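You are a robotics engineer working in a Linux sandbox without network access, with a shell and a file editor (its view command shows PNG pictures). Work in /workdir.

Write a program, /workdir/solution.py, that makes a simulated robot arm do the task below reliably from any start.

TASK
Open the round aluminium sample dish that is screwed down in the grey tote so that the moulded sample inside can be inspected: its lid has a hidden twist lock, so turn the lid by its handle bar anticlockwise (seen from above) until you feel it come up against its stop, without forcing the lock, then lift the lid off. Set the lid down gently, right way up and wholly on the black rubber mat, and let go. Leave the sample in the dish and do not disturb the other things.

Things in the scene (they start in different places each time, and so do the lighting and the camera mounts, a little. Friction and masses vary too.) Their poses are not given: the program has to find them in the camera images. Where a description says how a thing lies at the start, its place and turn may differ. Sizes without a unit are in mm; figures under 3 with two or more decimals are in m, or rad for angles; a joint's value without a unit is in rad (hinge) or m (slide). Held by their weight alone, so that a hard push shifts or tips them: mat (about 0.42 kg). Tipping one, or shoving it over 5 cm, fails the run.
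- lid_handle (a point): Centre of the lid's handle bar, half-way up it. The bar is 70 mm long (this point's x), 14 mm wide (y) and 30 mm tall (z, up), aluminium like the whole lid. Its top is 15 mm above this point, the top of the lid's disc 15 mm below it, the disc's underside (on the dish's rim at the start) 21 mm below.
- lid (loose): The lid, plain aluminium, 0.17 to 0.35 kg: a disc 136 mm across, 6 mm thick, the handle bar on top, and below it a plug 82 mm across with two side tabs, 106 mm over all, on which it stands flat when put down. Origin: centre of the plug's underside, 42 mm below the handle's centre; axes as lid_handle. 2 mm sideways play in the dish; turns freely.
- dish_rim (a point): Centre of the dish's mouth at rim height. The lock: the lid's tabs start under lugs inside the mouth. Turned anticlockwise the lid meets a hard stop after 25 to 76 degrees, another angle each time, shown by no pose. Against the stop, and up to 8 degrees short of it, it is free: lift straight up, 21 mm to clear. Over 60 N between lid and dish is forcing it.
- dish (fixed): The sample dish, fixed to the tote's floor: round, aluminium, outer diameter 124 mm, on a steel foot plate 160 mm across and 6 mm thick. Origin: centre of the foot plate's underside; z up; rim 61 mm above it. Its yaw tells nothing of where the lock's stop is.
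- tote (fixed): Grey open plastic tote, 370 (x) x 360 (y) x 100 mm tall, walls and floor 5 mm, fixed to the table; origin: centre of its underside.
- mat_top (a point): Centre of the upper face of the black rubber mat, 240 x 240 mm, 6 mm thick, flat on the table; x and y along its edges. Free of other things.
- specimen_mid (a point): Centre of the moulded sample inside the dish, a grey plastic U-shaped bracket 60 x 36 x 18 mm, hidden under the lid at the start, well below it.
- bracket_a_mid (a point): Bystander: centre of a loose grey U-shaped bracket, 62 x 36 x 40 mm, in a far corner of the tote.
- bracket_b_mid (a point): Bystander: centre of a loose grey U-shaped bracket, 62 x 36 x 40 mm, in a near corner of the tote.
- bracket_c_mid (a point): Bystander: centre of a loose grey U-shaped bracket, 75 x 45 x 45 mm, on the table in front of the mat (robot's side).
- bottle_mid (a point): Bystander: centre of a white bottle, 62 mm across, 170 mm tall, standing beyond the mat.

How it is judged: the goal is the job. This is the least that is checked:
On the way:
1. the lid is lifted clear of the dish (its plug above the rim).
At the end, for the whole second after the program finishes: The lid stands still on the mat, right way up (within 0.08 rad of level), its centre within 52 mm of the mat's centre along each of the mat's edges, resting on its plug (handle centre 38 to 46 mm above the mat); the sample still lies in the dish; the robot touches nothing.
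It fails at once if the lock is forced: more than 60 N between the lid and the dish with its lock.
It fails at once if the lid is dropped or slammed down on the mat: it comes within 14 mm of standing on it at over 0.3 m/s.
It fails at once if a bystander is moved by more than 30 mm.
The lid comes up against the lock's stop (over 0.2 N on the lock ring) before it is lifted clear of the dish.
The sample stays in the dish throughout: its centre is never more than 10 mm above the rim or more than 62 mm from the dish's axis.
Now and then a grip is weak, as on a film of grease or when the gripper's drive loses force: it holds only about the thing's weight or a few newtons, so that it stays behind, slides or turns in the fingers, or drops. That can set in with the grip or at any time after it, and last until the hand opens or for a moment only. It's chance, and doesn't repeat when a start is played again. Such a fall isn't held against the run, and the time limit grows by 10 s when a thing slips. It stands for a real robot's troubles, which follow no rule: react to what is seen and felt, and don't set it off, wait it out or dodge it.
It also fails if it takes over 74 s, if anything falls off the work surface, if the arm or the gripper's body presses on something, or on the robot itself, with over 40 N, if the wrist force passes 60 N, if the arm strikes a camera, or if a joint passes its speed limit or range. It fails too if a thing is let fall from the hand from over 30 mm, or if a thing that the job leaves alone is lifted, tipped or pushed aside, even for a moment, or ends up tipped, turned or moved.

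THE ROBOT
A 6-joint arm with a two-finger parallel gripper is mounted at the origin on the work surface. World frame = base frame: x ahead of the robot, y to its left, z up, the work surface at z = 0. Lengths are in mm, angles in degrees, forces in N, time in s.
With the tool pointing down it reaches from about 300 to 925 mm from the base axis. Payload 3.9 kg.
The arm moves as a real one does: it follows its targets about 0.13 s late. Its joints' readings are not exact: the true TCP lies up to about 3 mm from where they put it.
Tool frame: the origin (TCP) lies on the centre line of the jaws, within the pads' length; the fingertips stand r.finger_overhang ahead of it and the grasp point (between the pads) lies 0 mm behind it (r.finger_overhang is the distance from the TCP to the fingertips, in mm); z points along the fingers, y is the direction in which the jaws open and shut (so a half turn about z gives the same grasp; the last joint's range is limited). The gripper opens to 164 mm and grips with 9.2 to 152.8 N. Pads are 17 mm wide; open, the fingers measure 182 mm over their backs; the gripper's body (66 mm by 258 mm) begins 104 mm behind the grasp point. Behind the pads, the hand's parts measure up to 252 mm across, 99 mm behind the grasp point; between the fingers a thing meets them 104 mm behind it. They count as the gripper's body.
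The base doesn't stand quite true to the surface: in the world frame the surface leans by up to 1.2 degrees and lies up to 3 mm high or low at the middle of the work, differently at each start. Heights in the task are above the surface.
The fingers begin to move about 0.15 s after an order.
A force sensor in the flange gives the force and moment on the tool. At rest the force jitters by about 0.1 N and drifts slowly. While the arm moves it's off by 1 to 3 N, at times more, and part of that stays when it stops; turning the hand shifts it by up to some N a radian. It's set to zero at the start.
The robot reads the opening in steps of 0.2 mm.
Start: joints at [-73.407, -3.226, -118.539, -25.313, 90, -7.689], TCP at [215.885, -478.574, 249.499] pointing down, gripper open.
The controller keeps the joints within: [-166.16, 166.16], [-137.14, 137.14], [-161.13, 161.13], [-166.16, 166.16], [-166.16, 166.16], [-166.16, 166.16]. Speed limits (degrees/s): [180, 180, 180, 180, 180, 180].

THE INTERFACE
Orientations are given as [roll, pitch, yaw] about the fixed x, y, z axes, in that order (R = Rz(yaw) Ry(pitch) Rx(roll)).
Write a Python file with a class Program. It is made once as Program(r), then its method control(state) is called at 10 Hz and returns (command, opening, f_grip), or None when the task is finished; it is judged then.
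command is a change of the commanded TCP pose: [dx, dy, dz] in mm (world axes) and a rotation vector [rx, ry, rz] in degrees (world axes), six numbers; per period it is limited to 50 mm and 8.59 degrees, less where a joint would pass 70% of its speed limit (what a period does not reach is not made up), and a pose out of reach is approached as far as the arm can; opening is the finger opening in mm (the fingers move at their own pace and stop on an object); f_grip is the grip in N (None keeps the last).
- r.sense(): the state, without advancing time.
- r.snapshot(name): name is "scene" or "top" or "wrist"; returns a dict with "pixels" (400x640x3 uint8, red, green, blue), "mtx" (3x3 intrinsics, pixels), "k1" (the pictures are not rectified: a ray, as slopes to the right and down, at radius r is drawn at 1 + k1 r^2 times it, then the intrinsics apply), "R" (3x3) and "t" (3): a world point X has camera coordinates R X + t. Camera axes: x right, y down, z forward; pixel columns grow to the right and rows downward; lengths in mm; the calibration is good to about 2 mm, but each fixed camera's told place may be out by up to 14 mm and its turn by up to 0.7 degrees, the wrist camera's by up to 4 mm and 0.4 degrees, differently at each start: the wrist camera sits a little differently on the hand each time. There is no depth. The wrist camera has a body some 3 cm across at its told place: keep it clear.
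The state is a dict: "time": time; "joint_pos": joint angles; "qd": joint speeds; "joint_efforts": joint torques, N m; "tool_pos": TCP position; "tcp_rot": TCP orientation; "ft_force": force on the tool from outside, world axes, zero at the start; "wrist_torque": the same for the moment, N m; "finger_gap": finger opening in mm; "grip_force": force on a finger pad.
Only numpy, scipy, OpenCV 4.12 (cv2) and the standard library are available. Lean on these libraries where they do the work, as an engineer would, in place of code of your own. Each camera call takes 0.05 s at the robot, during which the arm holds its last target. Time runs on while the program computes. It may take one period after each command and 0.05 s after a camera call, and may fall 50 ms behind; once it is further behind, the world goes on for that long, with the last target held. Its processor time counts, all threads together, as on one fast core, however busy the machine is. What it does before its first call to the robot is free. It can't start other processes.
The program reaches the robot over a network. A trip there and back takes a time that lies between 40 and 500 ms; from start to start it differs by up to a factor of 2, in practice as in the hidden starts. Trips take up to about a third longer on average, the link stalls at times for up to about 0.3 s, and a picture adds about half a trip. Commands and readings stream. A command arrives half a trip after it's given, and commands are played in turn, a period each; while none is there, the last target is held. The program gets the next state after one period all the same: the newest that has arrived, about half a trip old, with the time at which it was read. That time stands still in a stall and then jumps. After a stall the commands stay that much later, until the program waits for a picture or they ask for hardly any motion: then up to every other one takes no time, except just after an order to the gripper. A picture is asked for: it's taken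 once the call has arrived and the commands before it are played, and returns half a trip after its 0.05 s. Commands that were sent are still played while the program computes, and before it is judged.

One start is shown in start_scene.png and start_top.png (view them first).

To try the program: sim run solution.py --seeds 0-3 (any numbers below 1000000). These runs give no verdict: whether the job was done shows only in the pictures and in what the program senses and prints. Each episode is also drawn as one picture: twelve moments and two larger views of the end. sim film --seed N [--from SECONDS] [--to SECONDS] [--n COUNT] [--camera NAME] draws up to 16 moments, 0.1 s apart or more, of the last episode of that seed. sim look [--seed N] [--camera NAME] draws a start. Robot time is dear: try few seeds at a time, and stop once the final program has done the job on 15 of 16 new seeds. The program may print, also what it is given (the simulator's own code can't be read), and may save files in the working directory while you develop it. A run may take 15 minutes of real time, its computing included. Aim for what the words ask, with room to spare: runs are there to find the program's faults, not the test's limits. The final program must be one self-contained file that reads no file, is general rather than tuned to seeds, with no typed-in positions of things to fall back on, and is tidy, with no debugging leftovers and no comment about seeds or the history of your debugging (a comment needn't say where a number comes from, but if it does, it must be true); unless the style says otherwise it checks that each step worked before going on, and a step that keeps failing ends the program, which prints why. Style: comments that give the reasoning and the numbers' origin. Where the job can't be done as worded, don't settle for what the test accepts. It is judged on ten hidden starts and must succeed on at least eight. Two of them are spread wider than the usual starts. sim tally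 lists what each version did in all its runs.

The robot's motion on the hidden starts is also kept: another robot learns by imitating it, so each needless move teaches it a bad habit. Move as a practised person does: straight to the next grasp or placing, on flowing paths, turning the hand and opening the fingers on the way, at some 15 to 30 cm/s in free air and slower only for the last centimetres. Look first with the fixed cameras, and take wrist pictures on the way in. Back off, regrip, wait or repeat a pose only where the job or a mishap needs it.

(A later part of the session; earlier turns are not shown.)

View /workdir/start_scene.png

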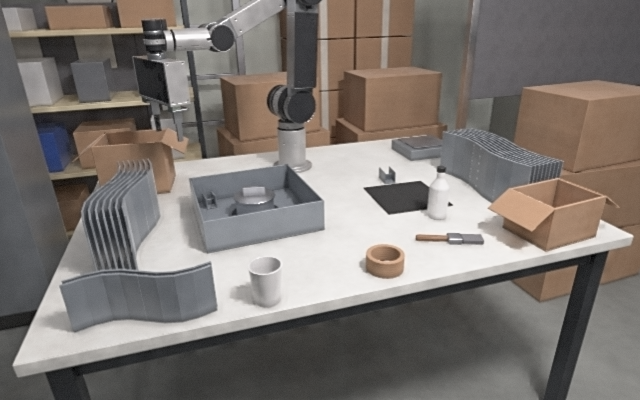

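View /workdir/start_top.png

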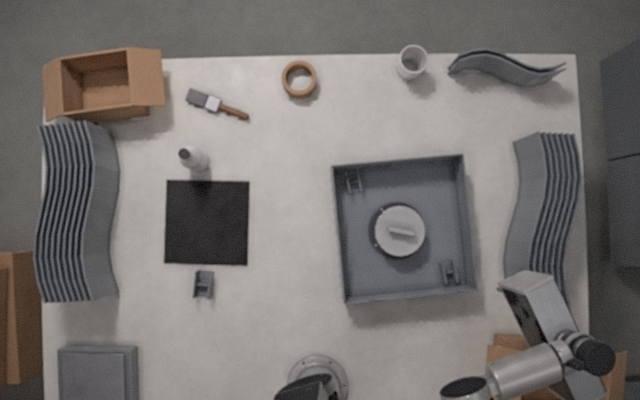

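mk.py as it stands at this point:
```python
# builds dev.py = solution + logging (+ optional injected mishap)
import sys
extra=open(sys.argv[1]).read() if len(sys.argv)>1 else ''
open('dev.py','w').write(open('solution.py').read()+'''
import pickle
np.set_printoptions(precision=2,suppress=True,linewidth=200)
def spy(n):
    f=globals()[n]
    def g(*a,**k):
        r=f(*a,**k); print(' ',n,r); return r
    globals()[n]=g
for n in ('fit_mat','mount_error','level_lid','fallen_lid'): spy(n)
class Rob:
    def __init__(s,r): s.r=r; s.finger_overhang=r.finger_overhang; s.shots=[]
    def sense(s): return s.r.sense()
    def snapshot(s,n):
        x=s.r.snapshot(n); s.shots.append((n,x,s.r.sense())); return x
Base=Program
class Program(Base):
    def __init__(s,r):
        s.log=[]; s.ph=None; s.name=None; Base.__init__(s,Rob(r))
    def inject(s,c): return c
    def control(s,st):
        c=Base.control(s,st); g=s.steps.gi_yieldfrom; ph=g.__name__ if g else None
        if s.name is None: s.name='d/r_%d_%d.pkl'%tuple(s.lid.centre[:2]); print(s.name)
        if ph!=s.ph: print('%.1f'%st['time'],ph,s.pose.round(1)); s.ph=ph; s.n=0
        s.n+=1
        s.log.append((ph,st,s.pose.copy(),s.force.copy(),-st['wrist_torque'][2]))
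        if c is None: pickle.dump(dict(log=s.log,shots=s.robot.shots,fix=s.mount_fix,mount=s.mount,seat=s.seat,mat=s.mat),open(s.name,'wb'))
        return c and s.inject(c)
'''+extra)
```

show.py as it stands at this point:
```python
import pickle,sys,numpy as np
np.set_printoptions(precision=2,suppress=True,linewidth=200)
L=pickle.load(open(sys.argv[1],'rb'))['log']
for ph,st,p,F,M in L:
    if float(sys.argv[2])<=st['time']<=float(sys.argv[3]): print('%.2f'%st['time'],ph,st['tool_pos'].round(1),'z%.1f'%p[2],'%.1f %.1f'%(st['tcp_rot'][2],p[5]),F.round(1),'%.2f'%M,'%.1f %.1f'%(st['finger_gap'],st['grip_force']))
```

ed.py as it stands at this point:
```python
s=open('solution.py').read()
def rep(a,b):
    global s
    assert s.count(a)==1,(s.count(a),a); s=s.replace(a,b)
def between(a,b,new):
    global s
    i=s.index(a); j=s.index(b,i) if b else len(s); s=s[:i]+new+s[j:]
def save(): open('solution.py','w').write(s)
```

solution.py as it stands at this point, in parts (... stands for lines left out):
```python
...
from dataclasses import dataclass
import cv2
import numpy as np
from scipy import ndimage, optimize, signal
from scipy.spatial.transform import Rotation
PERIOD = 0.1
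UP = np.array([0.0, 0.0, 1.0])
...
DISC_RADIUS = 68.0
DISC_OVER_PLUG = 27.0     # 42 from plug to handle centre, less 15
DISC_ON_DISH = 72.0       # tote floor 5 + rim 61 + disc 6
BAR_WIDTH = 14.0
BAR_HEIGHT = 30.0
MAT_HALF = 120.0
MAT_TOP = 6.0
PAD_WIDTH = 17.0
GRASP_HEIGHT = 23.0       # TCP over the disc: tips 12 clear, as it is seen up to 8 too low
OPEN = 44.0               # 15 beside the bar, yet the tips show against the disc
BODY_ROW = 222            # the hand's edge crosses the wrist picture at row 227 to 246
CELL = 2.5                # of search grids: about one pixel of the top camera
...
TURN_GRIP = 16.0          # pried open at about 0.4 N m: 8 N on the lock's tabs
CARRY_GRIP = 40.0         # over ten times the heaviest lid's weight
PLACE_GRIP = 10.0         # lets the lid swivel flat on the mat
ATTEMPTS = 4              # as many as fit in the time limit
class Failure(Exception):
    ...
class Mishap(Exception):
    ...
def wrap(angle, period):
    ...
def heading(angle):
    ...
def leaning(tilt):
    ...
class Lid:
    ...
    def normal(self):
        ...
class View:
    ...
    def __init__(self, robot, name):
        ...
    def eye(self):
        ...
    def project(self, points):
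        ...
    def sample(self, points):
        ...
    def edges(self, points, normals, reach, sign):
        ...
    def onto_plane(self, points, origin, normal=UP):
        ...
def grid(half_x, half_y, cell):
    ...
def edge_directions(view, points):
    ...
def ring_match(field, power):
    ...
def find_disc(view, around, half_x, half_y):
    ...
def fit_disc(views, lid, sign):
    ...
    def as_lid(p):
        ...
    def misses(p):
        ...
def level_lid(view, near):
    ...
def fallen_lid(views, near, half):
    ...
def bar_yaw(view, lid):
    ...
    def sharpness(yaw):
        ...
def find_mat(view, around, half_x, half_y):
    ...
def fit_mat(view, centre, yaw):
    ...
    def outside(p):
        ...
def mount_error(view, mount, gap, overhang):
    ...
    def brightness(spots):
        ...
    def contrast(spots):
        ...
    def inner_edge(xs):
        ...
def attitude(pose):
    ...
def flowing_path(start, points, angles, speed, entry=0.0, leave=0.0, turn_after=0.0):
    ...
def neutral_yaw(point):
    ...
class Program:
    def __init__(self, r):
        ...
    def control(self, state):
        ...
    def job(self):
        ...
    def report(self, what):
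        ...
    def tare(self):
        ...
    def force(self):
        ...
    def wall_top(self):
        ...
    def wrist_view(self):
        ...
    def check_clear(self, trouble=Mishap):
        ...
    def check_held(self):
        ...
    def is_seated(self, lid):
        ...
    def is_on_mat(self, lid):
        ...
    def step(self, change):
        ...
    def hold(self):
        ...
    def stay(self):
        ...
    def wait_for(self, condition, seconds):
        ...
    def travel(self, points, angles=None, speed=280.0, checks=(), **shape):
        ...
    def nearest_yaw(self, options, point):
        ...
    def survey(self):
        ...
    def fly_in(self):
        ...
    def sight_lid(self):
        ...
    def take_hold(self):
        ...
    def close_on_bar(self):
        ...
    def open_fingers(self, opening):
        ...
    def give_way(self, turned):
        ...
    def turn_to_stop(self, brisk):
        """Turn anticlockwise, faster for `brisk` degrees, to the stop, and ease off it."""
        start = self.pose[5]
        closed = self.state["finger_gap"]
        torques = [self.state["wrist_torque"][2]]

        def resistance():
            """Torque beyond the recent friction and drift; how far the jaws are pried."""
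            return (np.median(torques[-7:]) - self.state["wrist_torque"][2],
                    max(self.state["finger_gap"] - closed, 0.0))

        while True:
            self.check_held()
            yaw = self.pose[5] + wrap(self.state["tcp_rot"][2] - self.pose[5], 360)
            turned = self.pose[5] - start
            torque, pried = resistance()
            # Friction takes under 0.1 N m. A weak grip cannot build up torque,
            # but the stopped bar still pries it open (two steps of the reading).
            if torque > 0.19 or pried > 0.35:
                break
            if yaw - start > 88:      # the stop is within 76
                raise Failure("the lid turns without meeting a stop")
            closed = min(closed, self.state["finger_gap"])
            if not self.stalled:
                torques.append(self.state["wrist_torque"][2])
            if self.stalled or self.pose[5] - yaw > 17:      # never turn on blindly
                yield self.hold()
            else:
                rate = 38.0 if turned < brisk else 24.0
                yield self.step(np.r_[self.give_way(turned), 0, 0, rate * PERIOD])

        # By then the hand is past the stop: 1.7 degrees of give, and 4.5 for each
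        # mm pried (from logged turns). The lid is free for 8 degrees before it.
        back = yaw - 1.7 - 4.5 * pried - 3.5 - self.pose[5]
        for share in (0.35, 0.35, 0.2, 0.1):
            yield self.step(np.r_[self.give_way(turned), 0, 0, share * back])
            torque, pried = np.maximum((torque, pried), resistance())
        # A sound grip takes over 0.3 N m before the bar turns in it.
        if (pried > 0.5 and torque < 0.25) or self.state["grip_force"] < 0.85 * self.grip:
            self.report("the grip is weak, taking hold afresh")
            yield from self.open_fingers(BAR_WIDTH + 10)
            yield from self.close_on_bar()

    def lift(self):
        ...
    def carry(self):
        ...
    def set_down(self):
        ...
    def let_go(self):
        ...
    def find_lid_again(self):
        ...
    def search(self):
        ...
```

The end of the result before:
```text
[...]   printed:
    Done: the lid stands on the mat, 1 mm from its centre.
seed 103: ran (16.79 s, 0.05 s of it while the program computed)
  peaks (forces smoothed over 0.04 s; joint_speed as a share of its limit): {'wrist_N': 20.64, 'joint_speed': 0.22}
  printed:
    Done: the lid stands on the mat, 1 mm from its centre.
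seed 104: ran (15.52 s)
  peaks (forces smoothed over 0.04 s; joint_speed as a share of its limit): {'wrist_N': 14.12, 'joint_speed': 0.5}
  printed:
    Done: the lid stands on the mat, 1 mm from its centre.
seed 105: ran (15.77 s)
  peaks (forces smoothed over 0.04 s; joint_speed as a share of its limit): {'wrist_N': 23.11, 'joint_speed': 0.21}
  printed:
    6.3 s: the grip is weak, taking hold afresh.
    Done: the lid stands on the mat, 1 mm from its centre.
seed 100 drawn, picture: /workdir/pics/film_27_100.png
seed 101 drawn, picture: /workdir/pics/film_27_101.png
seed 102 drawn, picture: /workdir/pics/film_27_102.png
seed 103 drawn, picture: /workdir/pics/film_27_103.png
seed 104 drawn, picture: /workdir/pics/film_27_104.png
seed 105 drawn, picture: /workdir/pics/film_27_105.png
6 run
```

```bash
cd /workdir; cat > fake.txt <<'E'
Logged=Program
class Program(Logged):
    done=False
    def control(s,st):
        if s.ph=='turn_to_stop' and s.n==6 and not s.done:
            s.done=True; st=dict(st); st['wrist_torque']=st['wrist_torque']-[0,0,.4]
        return Logged.control(s,st)
E
python3 mk.py fake.txt; for s in 101 105; do sim run dev.py --seeds $s | grep -v -E "level_lid|drawn" | tee o.txt; python3 show.py $(grep -o 'd/r_.*pkl' o.txt) 0 99 | grep -B7 -E " lift " | cut -c1-110; done
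```

```text
seed 101: ran (19.58 s, 0.07 s of it while the program computed)
  peaks (forces smoothed over 0.04 s; joint_speed as a share of its limit): {'wrist_N': 29.81, 'joint_speed': 0.24}
  printed:
    d/r_562_160.pkl
    0.0 fly_in [ 217.3 -475.2  248.9    0.     0.   -65.7]
      mount_error [3.   3.68 0.71]
    3.5 take_hold [548.7 161.5 169.4   0.    0.   -4.1]
    5.2 turn_to_stop [564.3 167.   94.1   0.    0.   -0.1]
    6.2 lift [564.3 167.   94.7   0.    0.    3. ]
    6.8 s: the lid is still caught.
    6.8 None [564.3 167.   96.4   0.    0.    3. ]
    6.9 let_go [564.3 167.   96.4   0.    0.    3. ]
    8.0 take_hold [564.6 167.1 161.1   0.    0.    3. ]
    9.7 turn_to_stop [567.3 168.1  94.1   0.    0.    5. ]
    11.3 lift [567.3 168.1  95.    0.    0.   20. ]
    12.2 carry [567.3 168.1 129.7   0.    0.   20. ]
      fit_mat [ 645.7  -320.29   12.54]
    15.0 set_down [ 645.7 -317.1   93.4    0.     0.    20. ]
    17.1 let_go [ 647.  -320.9   61.5    0.     0.    20. ]
    Done: the lid stands on the mat, 2 mm from its centre.
    18.1 None [ 647.  -320.9  128.7    0.     0.    20. ]
1 run
5.50 turn_to_stop [564.6 166.6  94.7] z94.1 -2.4 11.3 [-0.4 -0.1  1.9] 0.26 13.9 16.0
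5.60 turn_to_stop [564.7 166.6  94.8] z94.1 0.8 15.1 [ 0.  -1.   2.1] 0.29 13.9 16.0
5.70 turn_to_stop [564.7 166.6  94.8] z94.1 4.4 17.5 [-0.6 -0.2  2.8] 0.28 13.9 16.0
5.80 turn_to_stop [564.7 166.6  94.8] z94.1 8.2 12.4 [-0.3 -0.7  2.9] 0.69 13.9 16.0
5.90 turn_to_stop [564.7 166.7  94.8] z94.1 12.0 7.3 [-0.5 -1.5  3. ] 0.29 13.9 16.0
5.99 turn_to_stop [564.7 166.6  94.8] z94.1 14.9 4.4 [-1.1 -1.6  2.5] 0.28 13.9 16.0
6.10 turn_to_stop [564.7 166.6  94.7] z94.1 14.8 3.0 [-0.2 -1.3  2.1] 0.19 13.9 16.0
6.20 lift [564.7 166.6  94.8] z94.7 11.1 3.0 [-0.1 -1.   2.6] 0.19 13.9 16.0
6.30 lift [564.7 166.6  94.8] z95.9 7.2 3.0 [ 0.4 -0.5  2.8] 0.21 13.9 16.0
6.40 lift [564.7 166.6  94.8] z97.7 4.6 3.0 [ 0.1 -0.9  3. ] 0.18 13.9 16.0
6.50 lift [564.7 166.6  94.8] z100.1 3.4 3.0 [-0.2 -0.9  3.2] 0.19 13.9 16.0
6.60 lift [564.2 166.5  94.8] z103.1 3.1 3.0 [ 0.3 -0.7  1.4] 0.21 13.9 16.0
6.70 lift [563.  166.3  95.1] z106.7 3.0 3.0 [-0.5 -0.3 -2.5] 0.21 13.9 16.0
--
10.56 turn_to_stop [567.6 167.5  94.8] z94.4 19.0 26.6 [-1.9 -2.   4.1] 0.31 13.9 16.0
10.66 turn_to_stop [567.6 167.6  94.8] z94.4 21.4 29.0 [-1.3 -1.7  3. ] 0.33 13.9 16.0
10.76 turn_to_stop [567.6 167.7  94.8] z94.4 23.8 31.4 [-1.2 -0.7  4.3] 0.43 13.9 16.1
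10.86 turn_to_stop [567.5 168.3  94.8] z94.4 26.2 27.4 [-2.1 -0.2  2.6] 0.62 14.1 16.4
10.96 turn_to_stop [567.5 168.3  94.8] z94.4 28.6 23.4 [1.2 0.6 1.7] 0.69 14.5 17.0
11.06 turn_to_stop [567.5 168.4  94.8] z94.4 29.7 21.2 [1.  0.2 1.1] 0.72 14.8 17.5
11.16 turn_to_stop [567.5 168.3  94.8] z94.4 27.5 20.0 [ 0.6 -1.   0.5] 0.41 14.3 15.8
11.26 lift [567.5 168.1  94.8] z95.0 24.3 20.0 [ 0.3 -1.9 -0.3] 0.26 14.1 15.5
11.36 lift [567.5 168.1  94.8] z96.2 21.9 20.0 [ 0.  -1.5 -0.5] 0.25 14.1 15.5
11.46 lift [567.5 168.1  94.8] z98.0 20.6 20.0 [ 0.4 -1.4  2.6] 0.24 14.1 15.4
11.56 lift [567.  167.9  94.7] z100.4 20.2 20.0 [ 0.7 -1.9  0.3] 0.27 14.1 15.5
11.66 lift [566.1 167.7  95.1] z103.4 20.1 20.0 [ 0.  -1.7 -2.4] 0.26 14.1 15.5
11.76 lift [566.2 167.7  97.1] z107.0 20.1 20.0 [-0.3 -1.8 -2.1] 0.26 14.1 15.5
11.86 lift [566.7 167.8  99.9] z111.2 20.1 20.0 [ 0.  -1.5 -2. ] 0.26 14.1 15.5
11.96 lift [567.  167.9 103.2] z116.0 20.1 20.0 [-0.1 -0.9 -2.6] 0.09 13.9 39.4
12.06 lift [567.2 167.8 106.9] z121.4 20.0 20.0 [ 0.3 -1.4 -2. ] 0.25 13.9 39.2
seed 105: ran (19.32 s, 0.07 s of it while the program computed)
  peaks (forces smoothed over 0.04 s; joint_speed as a share of its limit): {'wrist_N': 31.99, 'joint_speed': 0.21}
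  printed:
    d/r_500_-120.pkl
    0.0 fly_in [ 217.6 -476.   249.2    0.     0.   -65.7]
      mount_error [5.   0.74 0.14]
    2.6 take_hold [ 490.8 -109.8  170.2    0.     0.   -52.6]
    4.3 turn_to_stop [ 489.3 -142.1   97.5    0.     0.   -48.2]
    5.3 lift [ 489.3 -142.1   98.1    0.     0.   -42.6]
    5.8 s: the lid is still caught.
    5.8 None [ 489.3 -142.1   99.6    0.     0.   -42.6]
    5.9 let_go [ 489.3 -142.1   99.6    0.     0.   -42.6]
    7.0 take_hold [ 489.4 -142.1  164.3    0.     0.   -42.6]
    8.6 turn_to_stop [ 490.  -142.1   98.3    0.     0.   -39.8]
    10.5 lift [ 490.  -142.1   99.     0.     0.   -16.6]
    11.6 carry [ 490.1 -142.1  133.6    0.     0.   -16.6]
      fit_mat [557.26 269.48   8.67]
    14.1 set_down [566.1 266.8  93.7   0.    0.  -16.6]
    16.6 s: the mat was hardly felt, letting go to look.
    16.6 let_go [557.5 269.2  51.6   0.    0.  -16.6]
    Done: the lid stands on the mat, 0 mm from its centre.
    17.7 None [557.5 269.2 120.6   0.    0.  -16.6]
1 run
4.58 turn_to_stop [ 489.5 -142.5   97.9] z97.5 -48.5 -36.8 [-0.3  0.3  1.5] 0.11 13.9 16.0
4.68 turn_to_stop [ 489.5 -142.5   97.9] z97.5 -44.9 -33.0 [-0.4 -0.1  1.6] 0.14 13.9 16.0
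4.78 turn_to_stop [ 489.5 -142.5   97.9] z97.5 -41.2 -30.6 [-0.4 -0.8  2. ] 0.12 13.9 16.0
4.88 turn_to_stop [ 489.5 -142.5   97.9] z97.5 -37.4 -34.8 [-1.1  0.5  1.3] 0.53 13.9 16.0
4.98 turn_to_stop [ 489.5 -142.6   97.9] z97.5 -33.9 -39.0 [-1.2  0.3  1.3] 0.14 13.9 16.0
5.08 turn_to_stop [ 489.4 -142.6   97.9] z97.5 -32.4 -41.4 [-1.6 -0.4  1.7] 0.07 13.9 16.0
5.18 turn_to_stop [ 489.5 -142.6   97.9] z97.5 -34.8 -42.6 [-1.1 -0.1  2.4] 0.02 13.9 16.0
5.28 lift [ 489.5 -142.6   97.9] z98.1 -38.1 -42.6 [-1.7 -0.1  2. ] 0.04 13.9 16.0
5.38 lift [ 489.5 -142.6   97.9] z99.3 -40.6 -42.6 [-1.1 -0.2  1.7] 0.03 13.9 16.0
5.48 lift [ 489.5 -142.6   97.9] z101.1 -42.0 -42.6 [-0.8  0.1  2.4] 0.02 13.9 16.0
5.58 lift [ 489.2 -142.4   97.9] z103.5 -42.4 -42.6 [-0.1 -0.4  0.9] 0.06 13.9 16.0
5.68 lift [ 488.1 -141.9   98.1] z106.5 -42.6 -42.6 [-1.2  0.3 -3.4] 0.06 13.9 16.0
--
9.77 turn_to_stop [ 490.3 -142.5   98.7] z98.3 -18.5 -11.0 [-1.6 -0.6  3.2] 0.19 13.9 16.0
9.87 turn_to_stop [ 490.3 -142.6   98.7] z98.3 -16.1 -8.6 [-2.2 -0.8  3. ] 0.21 13.9 16.0
9.97 turn_to_stop [ 490.3 -142.5   98.7] z98.3 -13.7 -6.2 [-1.7 -0.5  2.9] 0.18 13.9 16.0
10.07 turn_to_stop [ 490.3 -142.3   98.7] z98.3 -11.4 -9.8 [-2.1  0.8  4. ] 0.43 13.9 16.1
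10.17 turn_to_stop [ 490.4 -142.3   98.8] z98.3 -9.0 -13.5 [-0.1 -0.2  1.2] 0.64 14.3 17.0
10.27 turn_to_stop [ 490.4 -142.3   98.7] z98.3 -7.8 -15.5 [-2.8  0.3  3.9] 0.61 14.5 17.3
10.37 turn_to_stop [ 490.4 -142.3   98.7] z98.4 -9.8 -16.6 [-2.2 -0.   3.5] 0.28 14.1 15.9
10.47 lift [ 490.4 -142.3   98.7] z99.0 -12.6 -16.6 [-2.5 -1.   2.7] 0.07 13.9 15.7
10.57 lift [ 490.4 -142.3   98.7] z100.2 -14.8 -16.6 [-2.1 -0.3  3. ] 0.08 13.9 15.7
10.67 lift [ 490.4 -142.3   98.7] z102.0 -16.0 -16.6 [-2.1 -0.7  2.3] 0.07 13.9 15.7
10.77 lift [ 490.  -142.1   98.7] z104.4 -16.4 -16.6 [-1.  -1.4  2.1] 0.12 13.9 15.7
10.87 lift [ 488.8 -141.6   98.8] z107.4 -16.5 -16.6 [-1.9 -0.2 -3.1] 0.11 14.1 15.7
10.97 lift [ 488.7 -141.6  100.5] z111.0 -16.5 -16.6 [-2.1 -0.4 -3.6] 0.12 14.1 15.7
11.07 lift [ 489.3 -141.8  103.4] z115.2 -16.5 -16.6 [-1.9 -0.7 -3.4] 0.15 14.1 15.7
11.12 lift [ 489.5 -141.9  105.3] z120.0 -16.5 -16.6 [-2.  -0.5 -4.1] 0.14 14.1 15.7
11.12 lift [ 489.5 -141.9  105.3] z120.0 -16.5 -16.6 [-2.  -0.5 -4.1] 0.14 14.1 15.7
11.12 lift [ 489.5 -141.9  105.3] z120.0 -16.5 -16.6 [-2.  -0.5 -4.1] 0.14 14.1 15.7
11.47 lift [ 490.1 -142.3  115.1] z125.4 -16.6 -16.6 [-2.2 -0.5 -3.5] 0.15 13.7 39.6
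```

```bash
cd /workdir; python3 show.py d/r_500_-120.pkl 13.6 17.2 | cut -c1-100; sim run solution.py --seeds 106-115 | grep -v drawn
```

```text
13.67 carry [555.  198.2 189. ] z121.9 -16.6 -16.6 [-0.6 -1.5  1.3] 0.16 13.7 39.6
13.77 carry [559.5 221.9 186.7] z107.5 -16.6 -16.6 [-0.   0.4  1.5] 0.14 13.7 39.6
13.87 carry [563.6 243.1 178.1] z98.9 -16.6 -16.6 [-0.6  0.9  3. ] 0.16 13.7 39.6
13.97 carry [566.7 257.7 161.4] z96.0 -16.6 -16.6 [1.1 2.  1.5] 0.13 13.7 39.6
14.07 set_down [568.1 264.1 140.9] z93.7 -16.6 -16.6 [-0.6  1.2  0.3] 0.13 13.7 39.6
14.53 set_down [567.5 266.2  97.5] z87.5 -16.6 -16.6 [-0.4 -0.3  0.4] 0.14 13.7 39.6
14.62 set_down [567.4 266.3  96.7] z80.7 -16.6 -16.6 [-0.4 -0.3  1.4] 0.14 13.7 39.6
14.72 set_down [566.6 266.6  94.1] z73.9 -16.6 -16.6 [-0.4  0.1  1.7] 0.13 13.7 39.6
14.82 set_down [564.8 267.1  88.5] z67.4 -16.6 -16.6 [ 0.1 -0.4  0.7] 0.13 13.7 39.6
14.93 set_down [562.6 267.6  81.7] z64.4 -16.6 -16.6 [-0.4 -0.3  1.3] 0.14 13.7 39.6
15.03 set_down [560.6 268.2  74.9] z63.6 -16.6 -16.6 [0. 0. 0.] 0.11 13.7 39.6
15.12 set_down [558.7 268.6  68.9] z62.8 -16.6 -16.6 [-0.7 -0.4 -0.3] 0.13 13.9 15.7
15.22 set_down [557.7 268.9  65.4] z62.0 -16.6 -16.6 [-0.5 -0.1 -0.1] 0.12 13.9 16.0
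15.32 set_down [557.6 269.1  64.1] z61.2 -16.6 -16.6 [-0.4 -0.3  0.2] 0.12 13.9 16.0
15.43 set_down [557.6 269.1  63.3] z60.4 -16.6 -16.6 [-0.3  0.1  0.5] 0.12 13.9 16.0
15.53 set_down [557.7 269.1  62.5] z59.6 -16.6 -16.6 [-0.3 -0.5 -0. ] 0.13 13.9 16.0
15.62 set_down [557.6 269.1  61.6] z58.8 -16.6 -16.6 [-0.2 -0.4  0.3] 0.13 13.9 16.0
15.72 set_down [557.6 269.1  60.8] z58.0 -16.6 -16.6 [-0.7 -0.5  0.1] 0.14 13.9 10.1
15.82 set_down [557.5 269.1  59.9] z57.2 -16.6 -16.6 [-0.9 -0.9  0.4] 0.14 13.9 10.0
15.93 set_down [557.6 269.   59.1] z56.4 -16.6 -16.6 [-0.8 -0.6  0.2] 0.14 13.9 10.0
16.02 set_down [557.9 269.1  58.7] z55.6 -16.6 -16.6 [-1.  -3.   4.7] 0.13 13.9 10.0
16.12 set_down [557.9 269.1  57.9] z54.8 -16.6 -16.6 [-0.8 -3.   4.4] 0.12 13.9 10.0
16.23 set_down [557.8 269.1  57. ] z54.0 -16.6 -16.6 [-1.  -2.   4.9] 0.13 13.9 10.0
16.32 set_down [557.8 269.   56.2] z53.2 -16.6 -16.6 [-0.5 -1.   4.2] 0.11 13.9 10.0
16.43 set_down [557.8 269.1  55.3] z52.4 -16.6 -16.6 [-0.5 -0.7  4.6] 0.13 13.9 10.0
16.52 set_down [557.7 269.1  54.4] z51.6 -16.6 -16.6 [-0.6 -0.3  4.7] 0.11 13.9 10.0
16.62 let_go [557.6 269.1  53.6] z51.6 -16.6 -16.6 [-0.3 -0.4  4.5] 0.11 13.9 10.0
16.73 let_go [557.6 269.   52.8] z51.6 -16.6 -16.6 [-0.2 -0.1  4.5] 0.10 13.9 10.0
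16.82 let_go [557.7 269.1  52.6] z51.6 -16.6 -16.6 [-11.5  -5.7  21.8] 0.14 13.9 10.0
16.93 let_go [557.5 269.1  52.1] z51.6 -16.6 -16.6 [-0.4 -0.2  3.1] 0.11 18.0 0.0
17.02 let_go [557.4 269.1  51.7] z54.4 -16.6 -16.6 [-0.4 -0.1  3.6] 0.12 31.2 0.0
17.12 let_go [557.3 269.1  51.6] z62.9 -16.6 -16.6 [-0.4 -0.5  3.5] 0.12 42.1 0.0
seed 106: ran (17.62 s, 0.05 s of it while the program computed)
  peaks (forces smoothed over 0.04 s; joint_speed as a share of its limit): {'wrist_N': 20.8, 'joint_speed': 0.35}
  printed:
    7.3 s: the grip is weak, taking hold afresh.
    Done: the lid stands on the mat, 1 mm from its centre.
seed 107: ran (13.65 s, 0.05 s of it while the program computed)
  peaks (forces smoothed over 0.04 s; joint_speed as a share of its limit): {'wrist_N': 20.99, 'joint_speed': 0.22}
  printed:
    Done: the lid stands on the mat, 1 mm from its centre.
seed 108: ran (13.88 s, 0.05 s of it while the program computed)
  peaks (forces smoothed over 0.04 s; joint_speed as a share of its limit): {'wrist_N': 16.57, 'joint_speed': 0.21}
  printed:
    Done: the lid stands on the mat, 1 mm from its centre.
seed 109: ran (18.17 s)
  peaks (forces smoothed over 0.04 s; joint_speed as a share of its limit): {'wrist_N': 18.22, 'joint_speed': 0.22}
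  printed:
    7.4 s: the grip is weak, taking hold afresh.
    Done: the lid stands on the mat, 1 mm from its centre.
seed 110: ran (16.3 s)
  peaks (forces smoothed over 0.04 s; joint_speed as a share of its limit): {'wrist_N': 18.66, 'joint_speed': 0.29}
  printed:
    7.9 s: the grip is weak, taking hold afresh.
    Done: the lid stands on the mat, 1 mm from its centre.
seed 111: ran (14.78 s)
  peaks (forces smoothed over 0.04 s; joint_speed as a share of its limit): {'wrist_N': 17.83, 'joint_speed': 0.21}
  printed:
    5.8 s: the grip is weak, taking hold afresh.
    Done: the lid stands on the mat, 1 mm from its centre.
seed 112: ran (14.89 s)
  peaks (forces smoothed over 0.04 s; joint_speed as a share of its limit): {'wrist_N': 21.69, 'joint_speed': 0.36}
  printed:
    Done: the lid stands on the mat, 0 mm from its centre.
seed 113: ran (14.02 s)
  peaks (forces smoothed over 0.04 s; joint_speed as a share of its limit): {'wrist_N': 14.03, 'joint_speed': 0.21}
  printed:
    11.4 s: the mat was hardly felt, letting go to look.
    Done: the lid stands on the mat, 1 mm from its centre.
seed 114: ran (15.4 s)
  peaks (forces smoothed over 0.04 s; joint_speed as a share of its limit): {'wrist_N': 17.52, 'joint_speed': 0.22}
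  printed:
    6.8 s: the grip is weak, taking hold afresh.
    Done: the lid stands on the mat, 1 mm from its centre.
seed 115: ran (14.91 s)
  peaks (forces smoothed over 0.04 s; joint_speed as a share of its limit): {'wrist_N': 20.88, 'joint_speed': 0.22}
  printed:
    Done: the lid stands on the mat, 1 mm from its centre.
10 run
```

```bash
cd /workdir; python3 - <<'E'
import glob,cv2,numpy as np,os
T=[]
for s in range(100,116):
    f=sorted(glob.glob(f'pics/film_*_{s}.png'),key=os.path.getmtime)[0]; T.append(cv2.resize(cv2.imread(f)[675:],(660,248),interpolation=cv2.INTER_AREA))
T+=[0*T[0]]*2
cv2.imwrite('m.png',np.vstack([np.hstack(T[k:k+3]) for k in range(0,18,3)]))
E
python3 mk.py; sim run dev.py --seeds 109-111 | grep -E "^seed.*ran|pkl|s: |Done|Stop|peaks"
cat > t5.py <<'E'
import pickle,glob,os,numpy as np
for f in sorted(glob.glob('d/r_*'),key=os.path.getmtime):
    L=pickle.load(open(f,'rb'))['log']
    for i in range(8,len(L)):
        if L[i][0]=='turn_to_stop' and L[i][2][5]<L[i-1][2][5]-1 and L[i-1][2][5]>=L[i-2][2][5]:
            b=np.median([l[4] for l in L[i-7:i]]); print(f,' '.join('%.2f/%.1f'%(l[4]-b,l[1]['finger_gap']) for l in L[i-2:i+5]),'%.1f'%L[i+4][1]['grip_force'])
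E
python3 t5.py
```

View /workdir/m.png

```text
seed 109: ran (16.27 s, 0.07 s of it while the program computed)
  peaks (forces smoothed over 0.04 s; joint_speed as a share of its limit): {'wrist_N': 17.49, 'joint_speed': 0.22}
    d/r_570_277.pkl
    Done: the lid stands on the mat, 1 mm from its centre.
seed 110: ran (15.49 s, 0.09 s of it while the program computed)
  peaks (forces smoothed over 0.04 s; joint_speed as a share of its limit): {'wrist_N': 18.63, 'joint_speed': 0.29}
    d/r_420_215.pkl
    Done: the lid stands on the mat, 2 mm from its centre.
seed 111: ran (13.79 s, 0.07 s of it while the program computed)
  peaks (forces smoothed over 0.04 s; joint_speed as a share of its limit): {'wrist_N': 18.12, 'joint_speed': 0.21}
    d/r_440_-310.pkl
    Done: the lid stands on the mat, 1 mm from its centre.
d/r_492_-300.pkl 0.01/13.9 0.05/13.9 0.29/14.1 0.37/14.3 0.31/14.5 -0.07/14.1 -0.13/13.9 15.9
d/r_400_265.pkl 0.01/13.9 0.00/13.9 0.22/13.9 0.29/14.1 0.20/14.1 -0.13/13.9 -0.12/13.9 15.8
d/r_450_315.pkl 0.11/13.9 0.17/14.1 0.19/14.5 0.21/15.0 0.17/15.0 0.17/14.5 0.08/13.9 16.0
d/r_627_-97.pkl 0.03/13.9 0.14/14.1 0.15/14.5 0.16/15.0 0.14/15.6 0.13/15.2 0.14/14.5 12.3
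d/r_627_-97.pkl 0.05/13.9 0.05/13.9 0.38/13.9 0.43/14.3 0.40/14.5 -0.04/14.1 -0.05/13.9 15.8
d/r_457_-185.pkl 0.02/13.9 0.01/13.9 0.25/13.9 0.34/14.1 0.28/14.1 -0.11/13.9 -0.11/13.9 15.8
d/r_527_-272.pkl -0.00/13.9 0.00/13.9 0.19/13.9 0.31/14.1 0.27/14.1 -0.07/13.9 -0.09/13.9 15.9
d/r_542_197.pkl -0.00/14.1 0.07/14.1 0.30/14.1 0.37/14.3 0.32/14.3 -0.04/14.1 -0.14/14.1 15.9
d/r_500_245.pkl 0.00/13.9 0.16/13.9 0.32/13.9 0.38/14.3 0.37/14.3 0.04/14.1 -0.04/14.1 15.7
d/r_617_172.pkl 0.01/13.9 0.11/13.9 0.31/13.9 0.40/14.3 0.40/14.5 0.09/14.3 -0.08/14.1 15.5
d/r_635_222.pkl -0.01/13.9 -0.02/13.9 0.23/13.9 0.34/14.3 0.36/14.5 0.07/14.1 -0.07/14.1 15.6
d/r_405_-297.pkl 0.00/13.9 0.09/14.1 0.14/14.5 0.64/14.8 0.43/14.8 -0.20/14.3 -0.17/14.1 18.5
d/r_582_-155.pkl 0.01/13.9 0.03/13.9 0.27/14.1 0.36/14.3 0.29/14.3 -0.09/14.1 -0.13/13.9 15.9
d/r_640_222.pkl 0.00/13.9 0.14/13.9 0.33/14.1 0.35/14.5 0.29/14.8 -0.04/14.3 -0.13/13.9 15.8
d/r_667_-190.pkl 0.00/13.9 0.15/14.1 0.20/14.5 0.22/15.0 0.17/15.2 0.16/14.5 0.01/13.9 16.0
d/r_562_160.pkl 0.07/13.9 0.06/13.9 0.47/13.9 0.07/13.9 0.06/13.9 -0.03/13.9 -0.03/13.9 16.0
d/r_562_160.pkl 0.00/13.9 0.11/13.9 0.29/14.1 0.36/14.5 0.40/14.8 0.08/14.3 -0.07/14.1 15.5
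d/r_500_-120.pkl 0.04/13.9 0.02/13.9 0.42/13.9 0.04/13.9 -0.03/13.9 -0.09/13.9 -0.06/13.9 16.0
d/r_500_-120.pkl 0.03/13.9 -0.00/13.9 0.25/13.9 0.46/14.3 0.43/14.5 0.10/14.1 -0.11/13.9 15.7
d/r_440_-310.pkl 0.01/13.9 0.13/13.9 0.23/14.3 0.27/14.8 0.23/15.0 -0.10/14.5 -0.15/13.9 15.9
d/r_420_215.pkl -0.02/13.9 0.03/13.9 0.22/13.9 0.30/14.1 0.24/14.1 -0.03/14.1 -0.08/13.9 15.9
d/r_570_277.pkl -0.00/13.9 0.17/13.9 0.31/14.1 0.34/14.5 0.30/14.5 -0.05/14.1 -0.10/14.1 15.7
```

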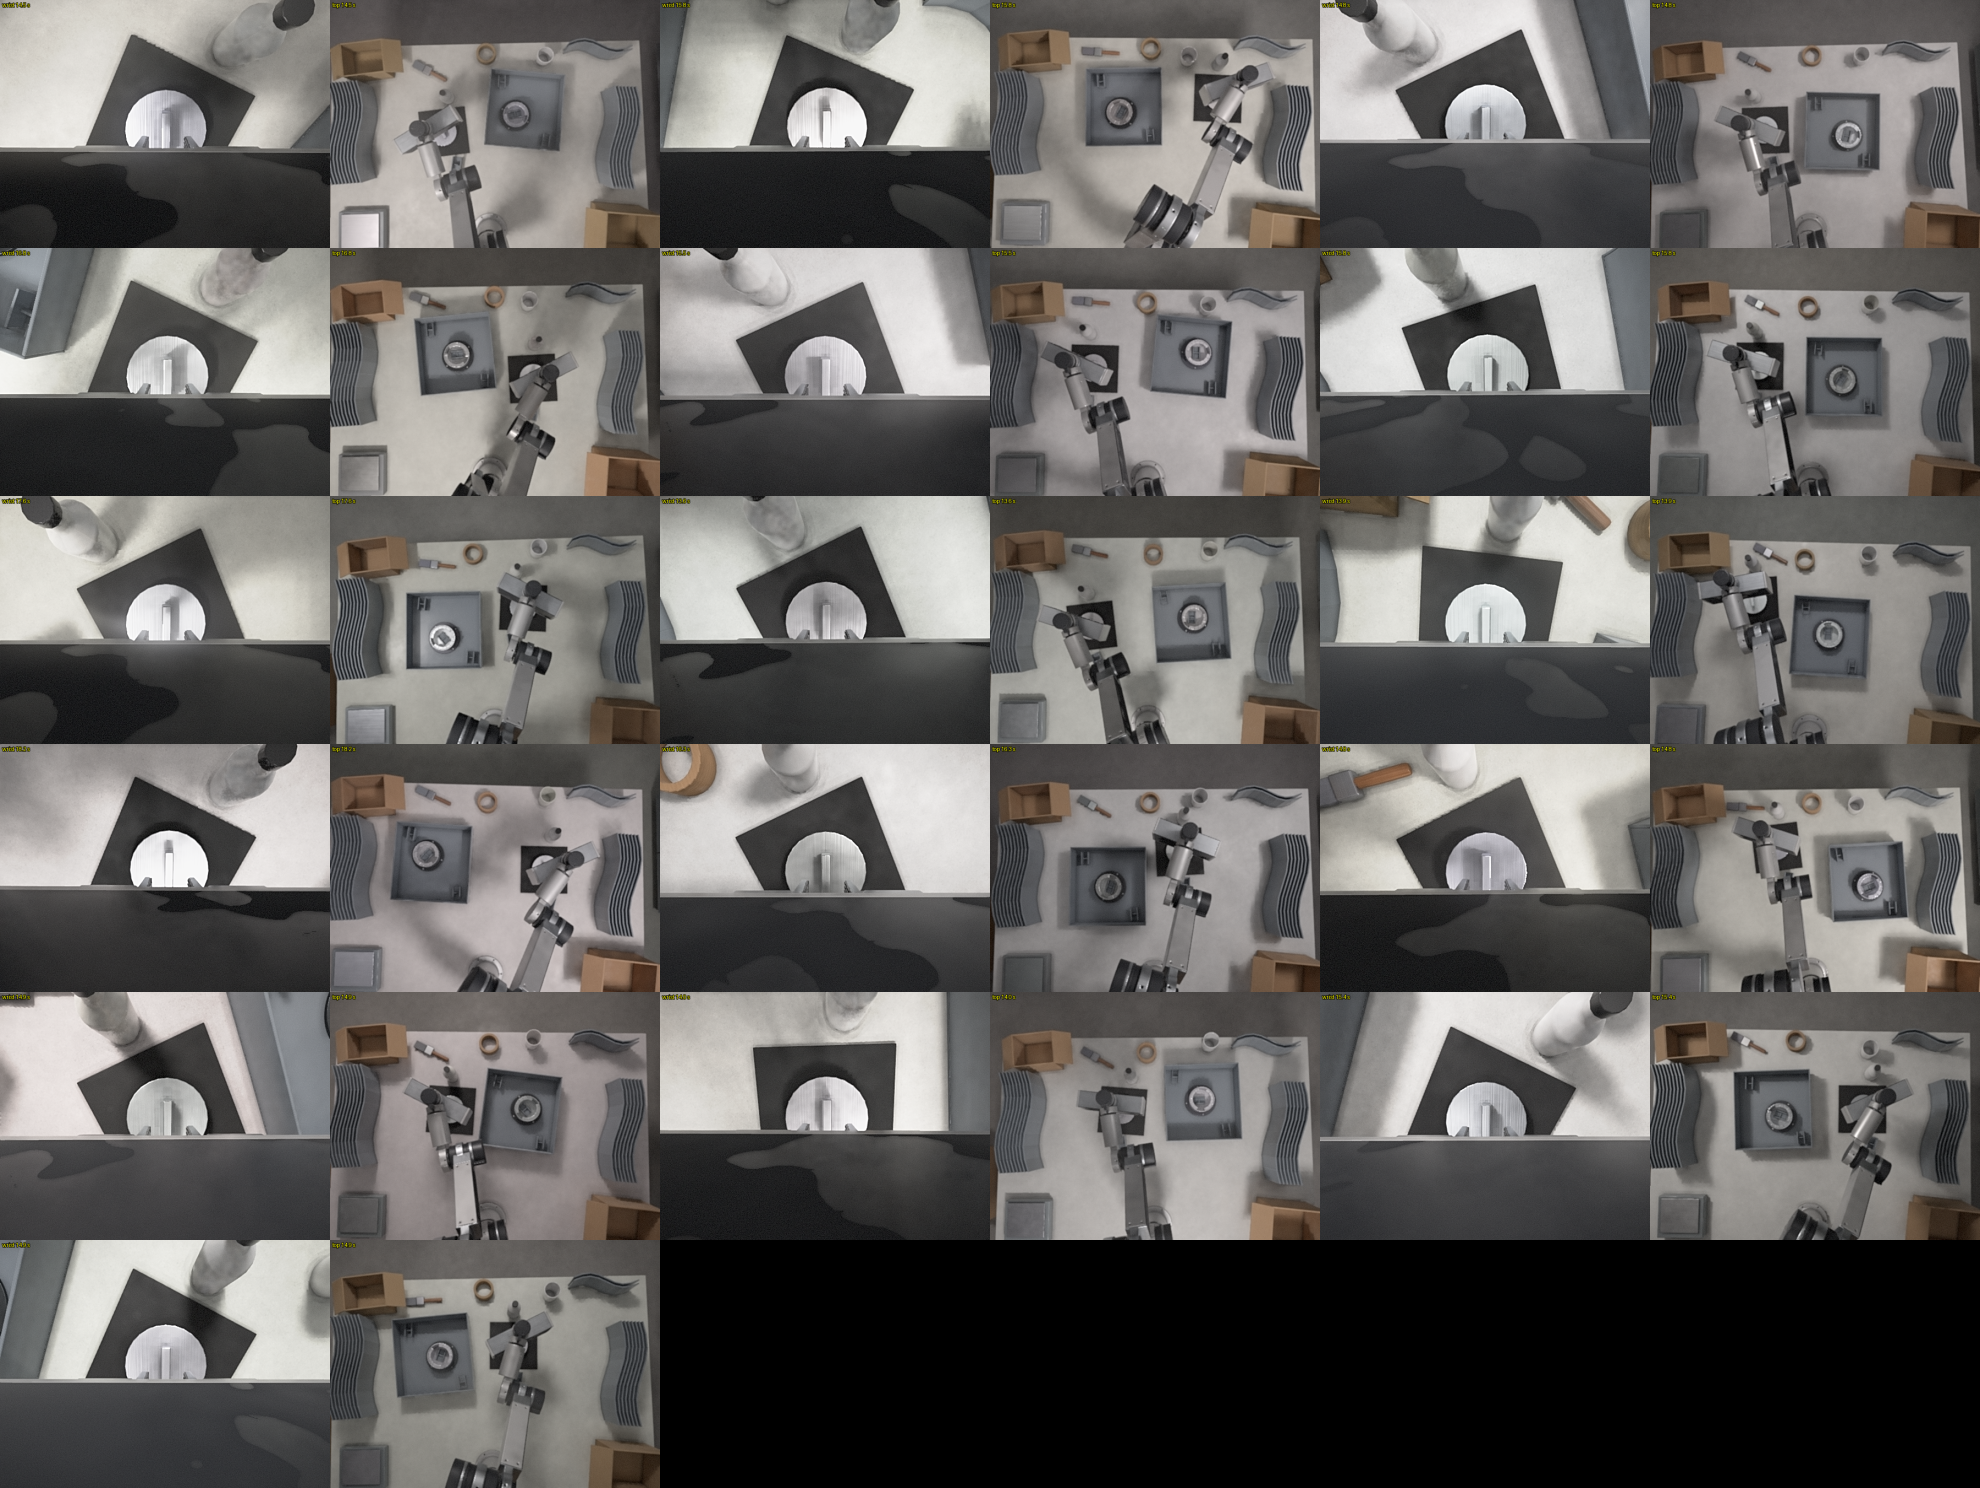

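```bash
cd /workdir; sim tally; cp solution.py old.py; python3 - <<'E'
from ed import *
import ast
rep("# A sound grip takes over 0.3 N m before","# A sound grip takes 0.27 N m or more before")
rep("# Friction takes under 0.1 N m. A weak","# Friction takes up to about 0.1 N m. A weak")
save()
print('same code:',ast.dump(ast.parse(open('old.py').read()))==ast.dump(ast.parse(open('solution.py').read())))
E
mkdir -p dev; mv probe*.py t[0-9].py e[0-9].py ed.py vis.py mk.py dev.py show.py pics.py old.py *.txt a.png b.png m.png d tops wr dev/; rm -rf __pycache__; grep -n -i -E "seed|open\(|pickle" solution.py; ls
```

```text
version 1, probe0.py: 1 runs, on seeds 0; peak wrist force 0 N, highest fall 0 mm, largest shift of a thing to be left alone 0 mm
version 2, probe1.py: 3 runs, on seeds 0-2; peak wrist force 2 N, highest fall 0 mm, largest shift of a thing to be left alone 0 mm
version 3, probe2.py: 1 runs, on seeds 1; peak wrist force 42 N, highest fall 0 mm, largest shift of a thing to be left alone 0 mm
version 4, probe3.py: 2 runs, on seeds 4-5; peak wrist force 2 N, highest fall 0 mm, largest shift of a thing to be left alone 0 mm
version 5, dev.py: 4 runs, on seeds 2-5; peak wrist force 24 N, highest fall 0 mm, largest shift of a thing to be left alone 0 mm
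version 6, dev.py: 4 runs, on seeds 6-9; peak wrist force 22 N, highest fall 107 mm, largest shift of a thing to be left alone 31 mm
version 7, dev.py: 6 runs, on seeds 10-15; peak wrist force 34 N, highest fall 0 mm, largest shift of a thing to be left alone 0 mm
version 8, solution.py as it stands: 16 runs, on seeds 100-115; peak wrist force 23 N, highest fall 0 mm, largest shift of a thing to be left alone 0 mm
version 9, dev.py: 2 runs, on seeds 101,105; peak wrist force 32 N, highest fall 0 mm, largest shift of a thing to be left alone 0 mm
version 10, dev.py: 3 runs, on seeds 109-111; peak wrist force 19 N, highest fall 0 mm, largest shift of a thing to be left alone 0 mm
same code: True
dev
pics
solution.py
start_scene.png
start_top.png
```

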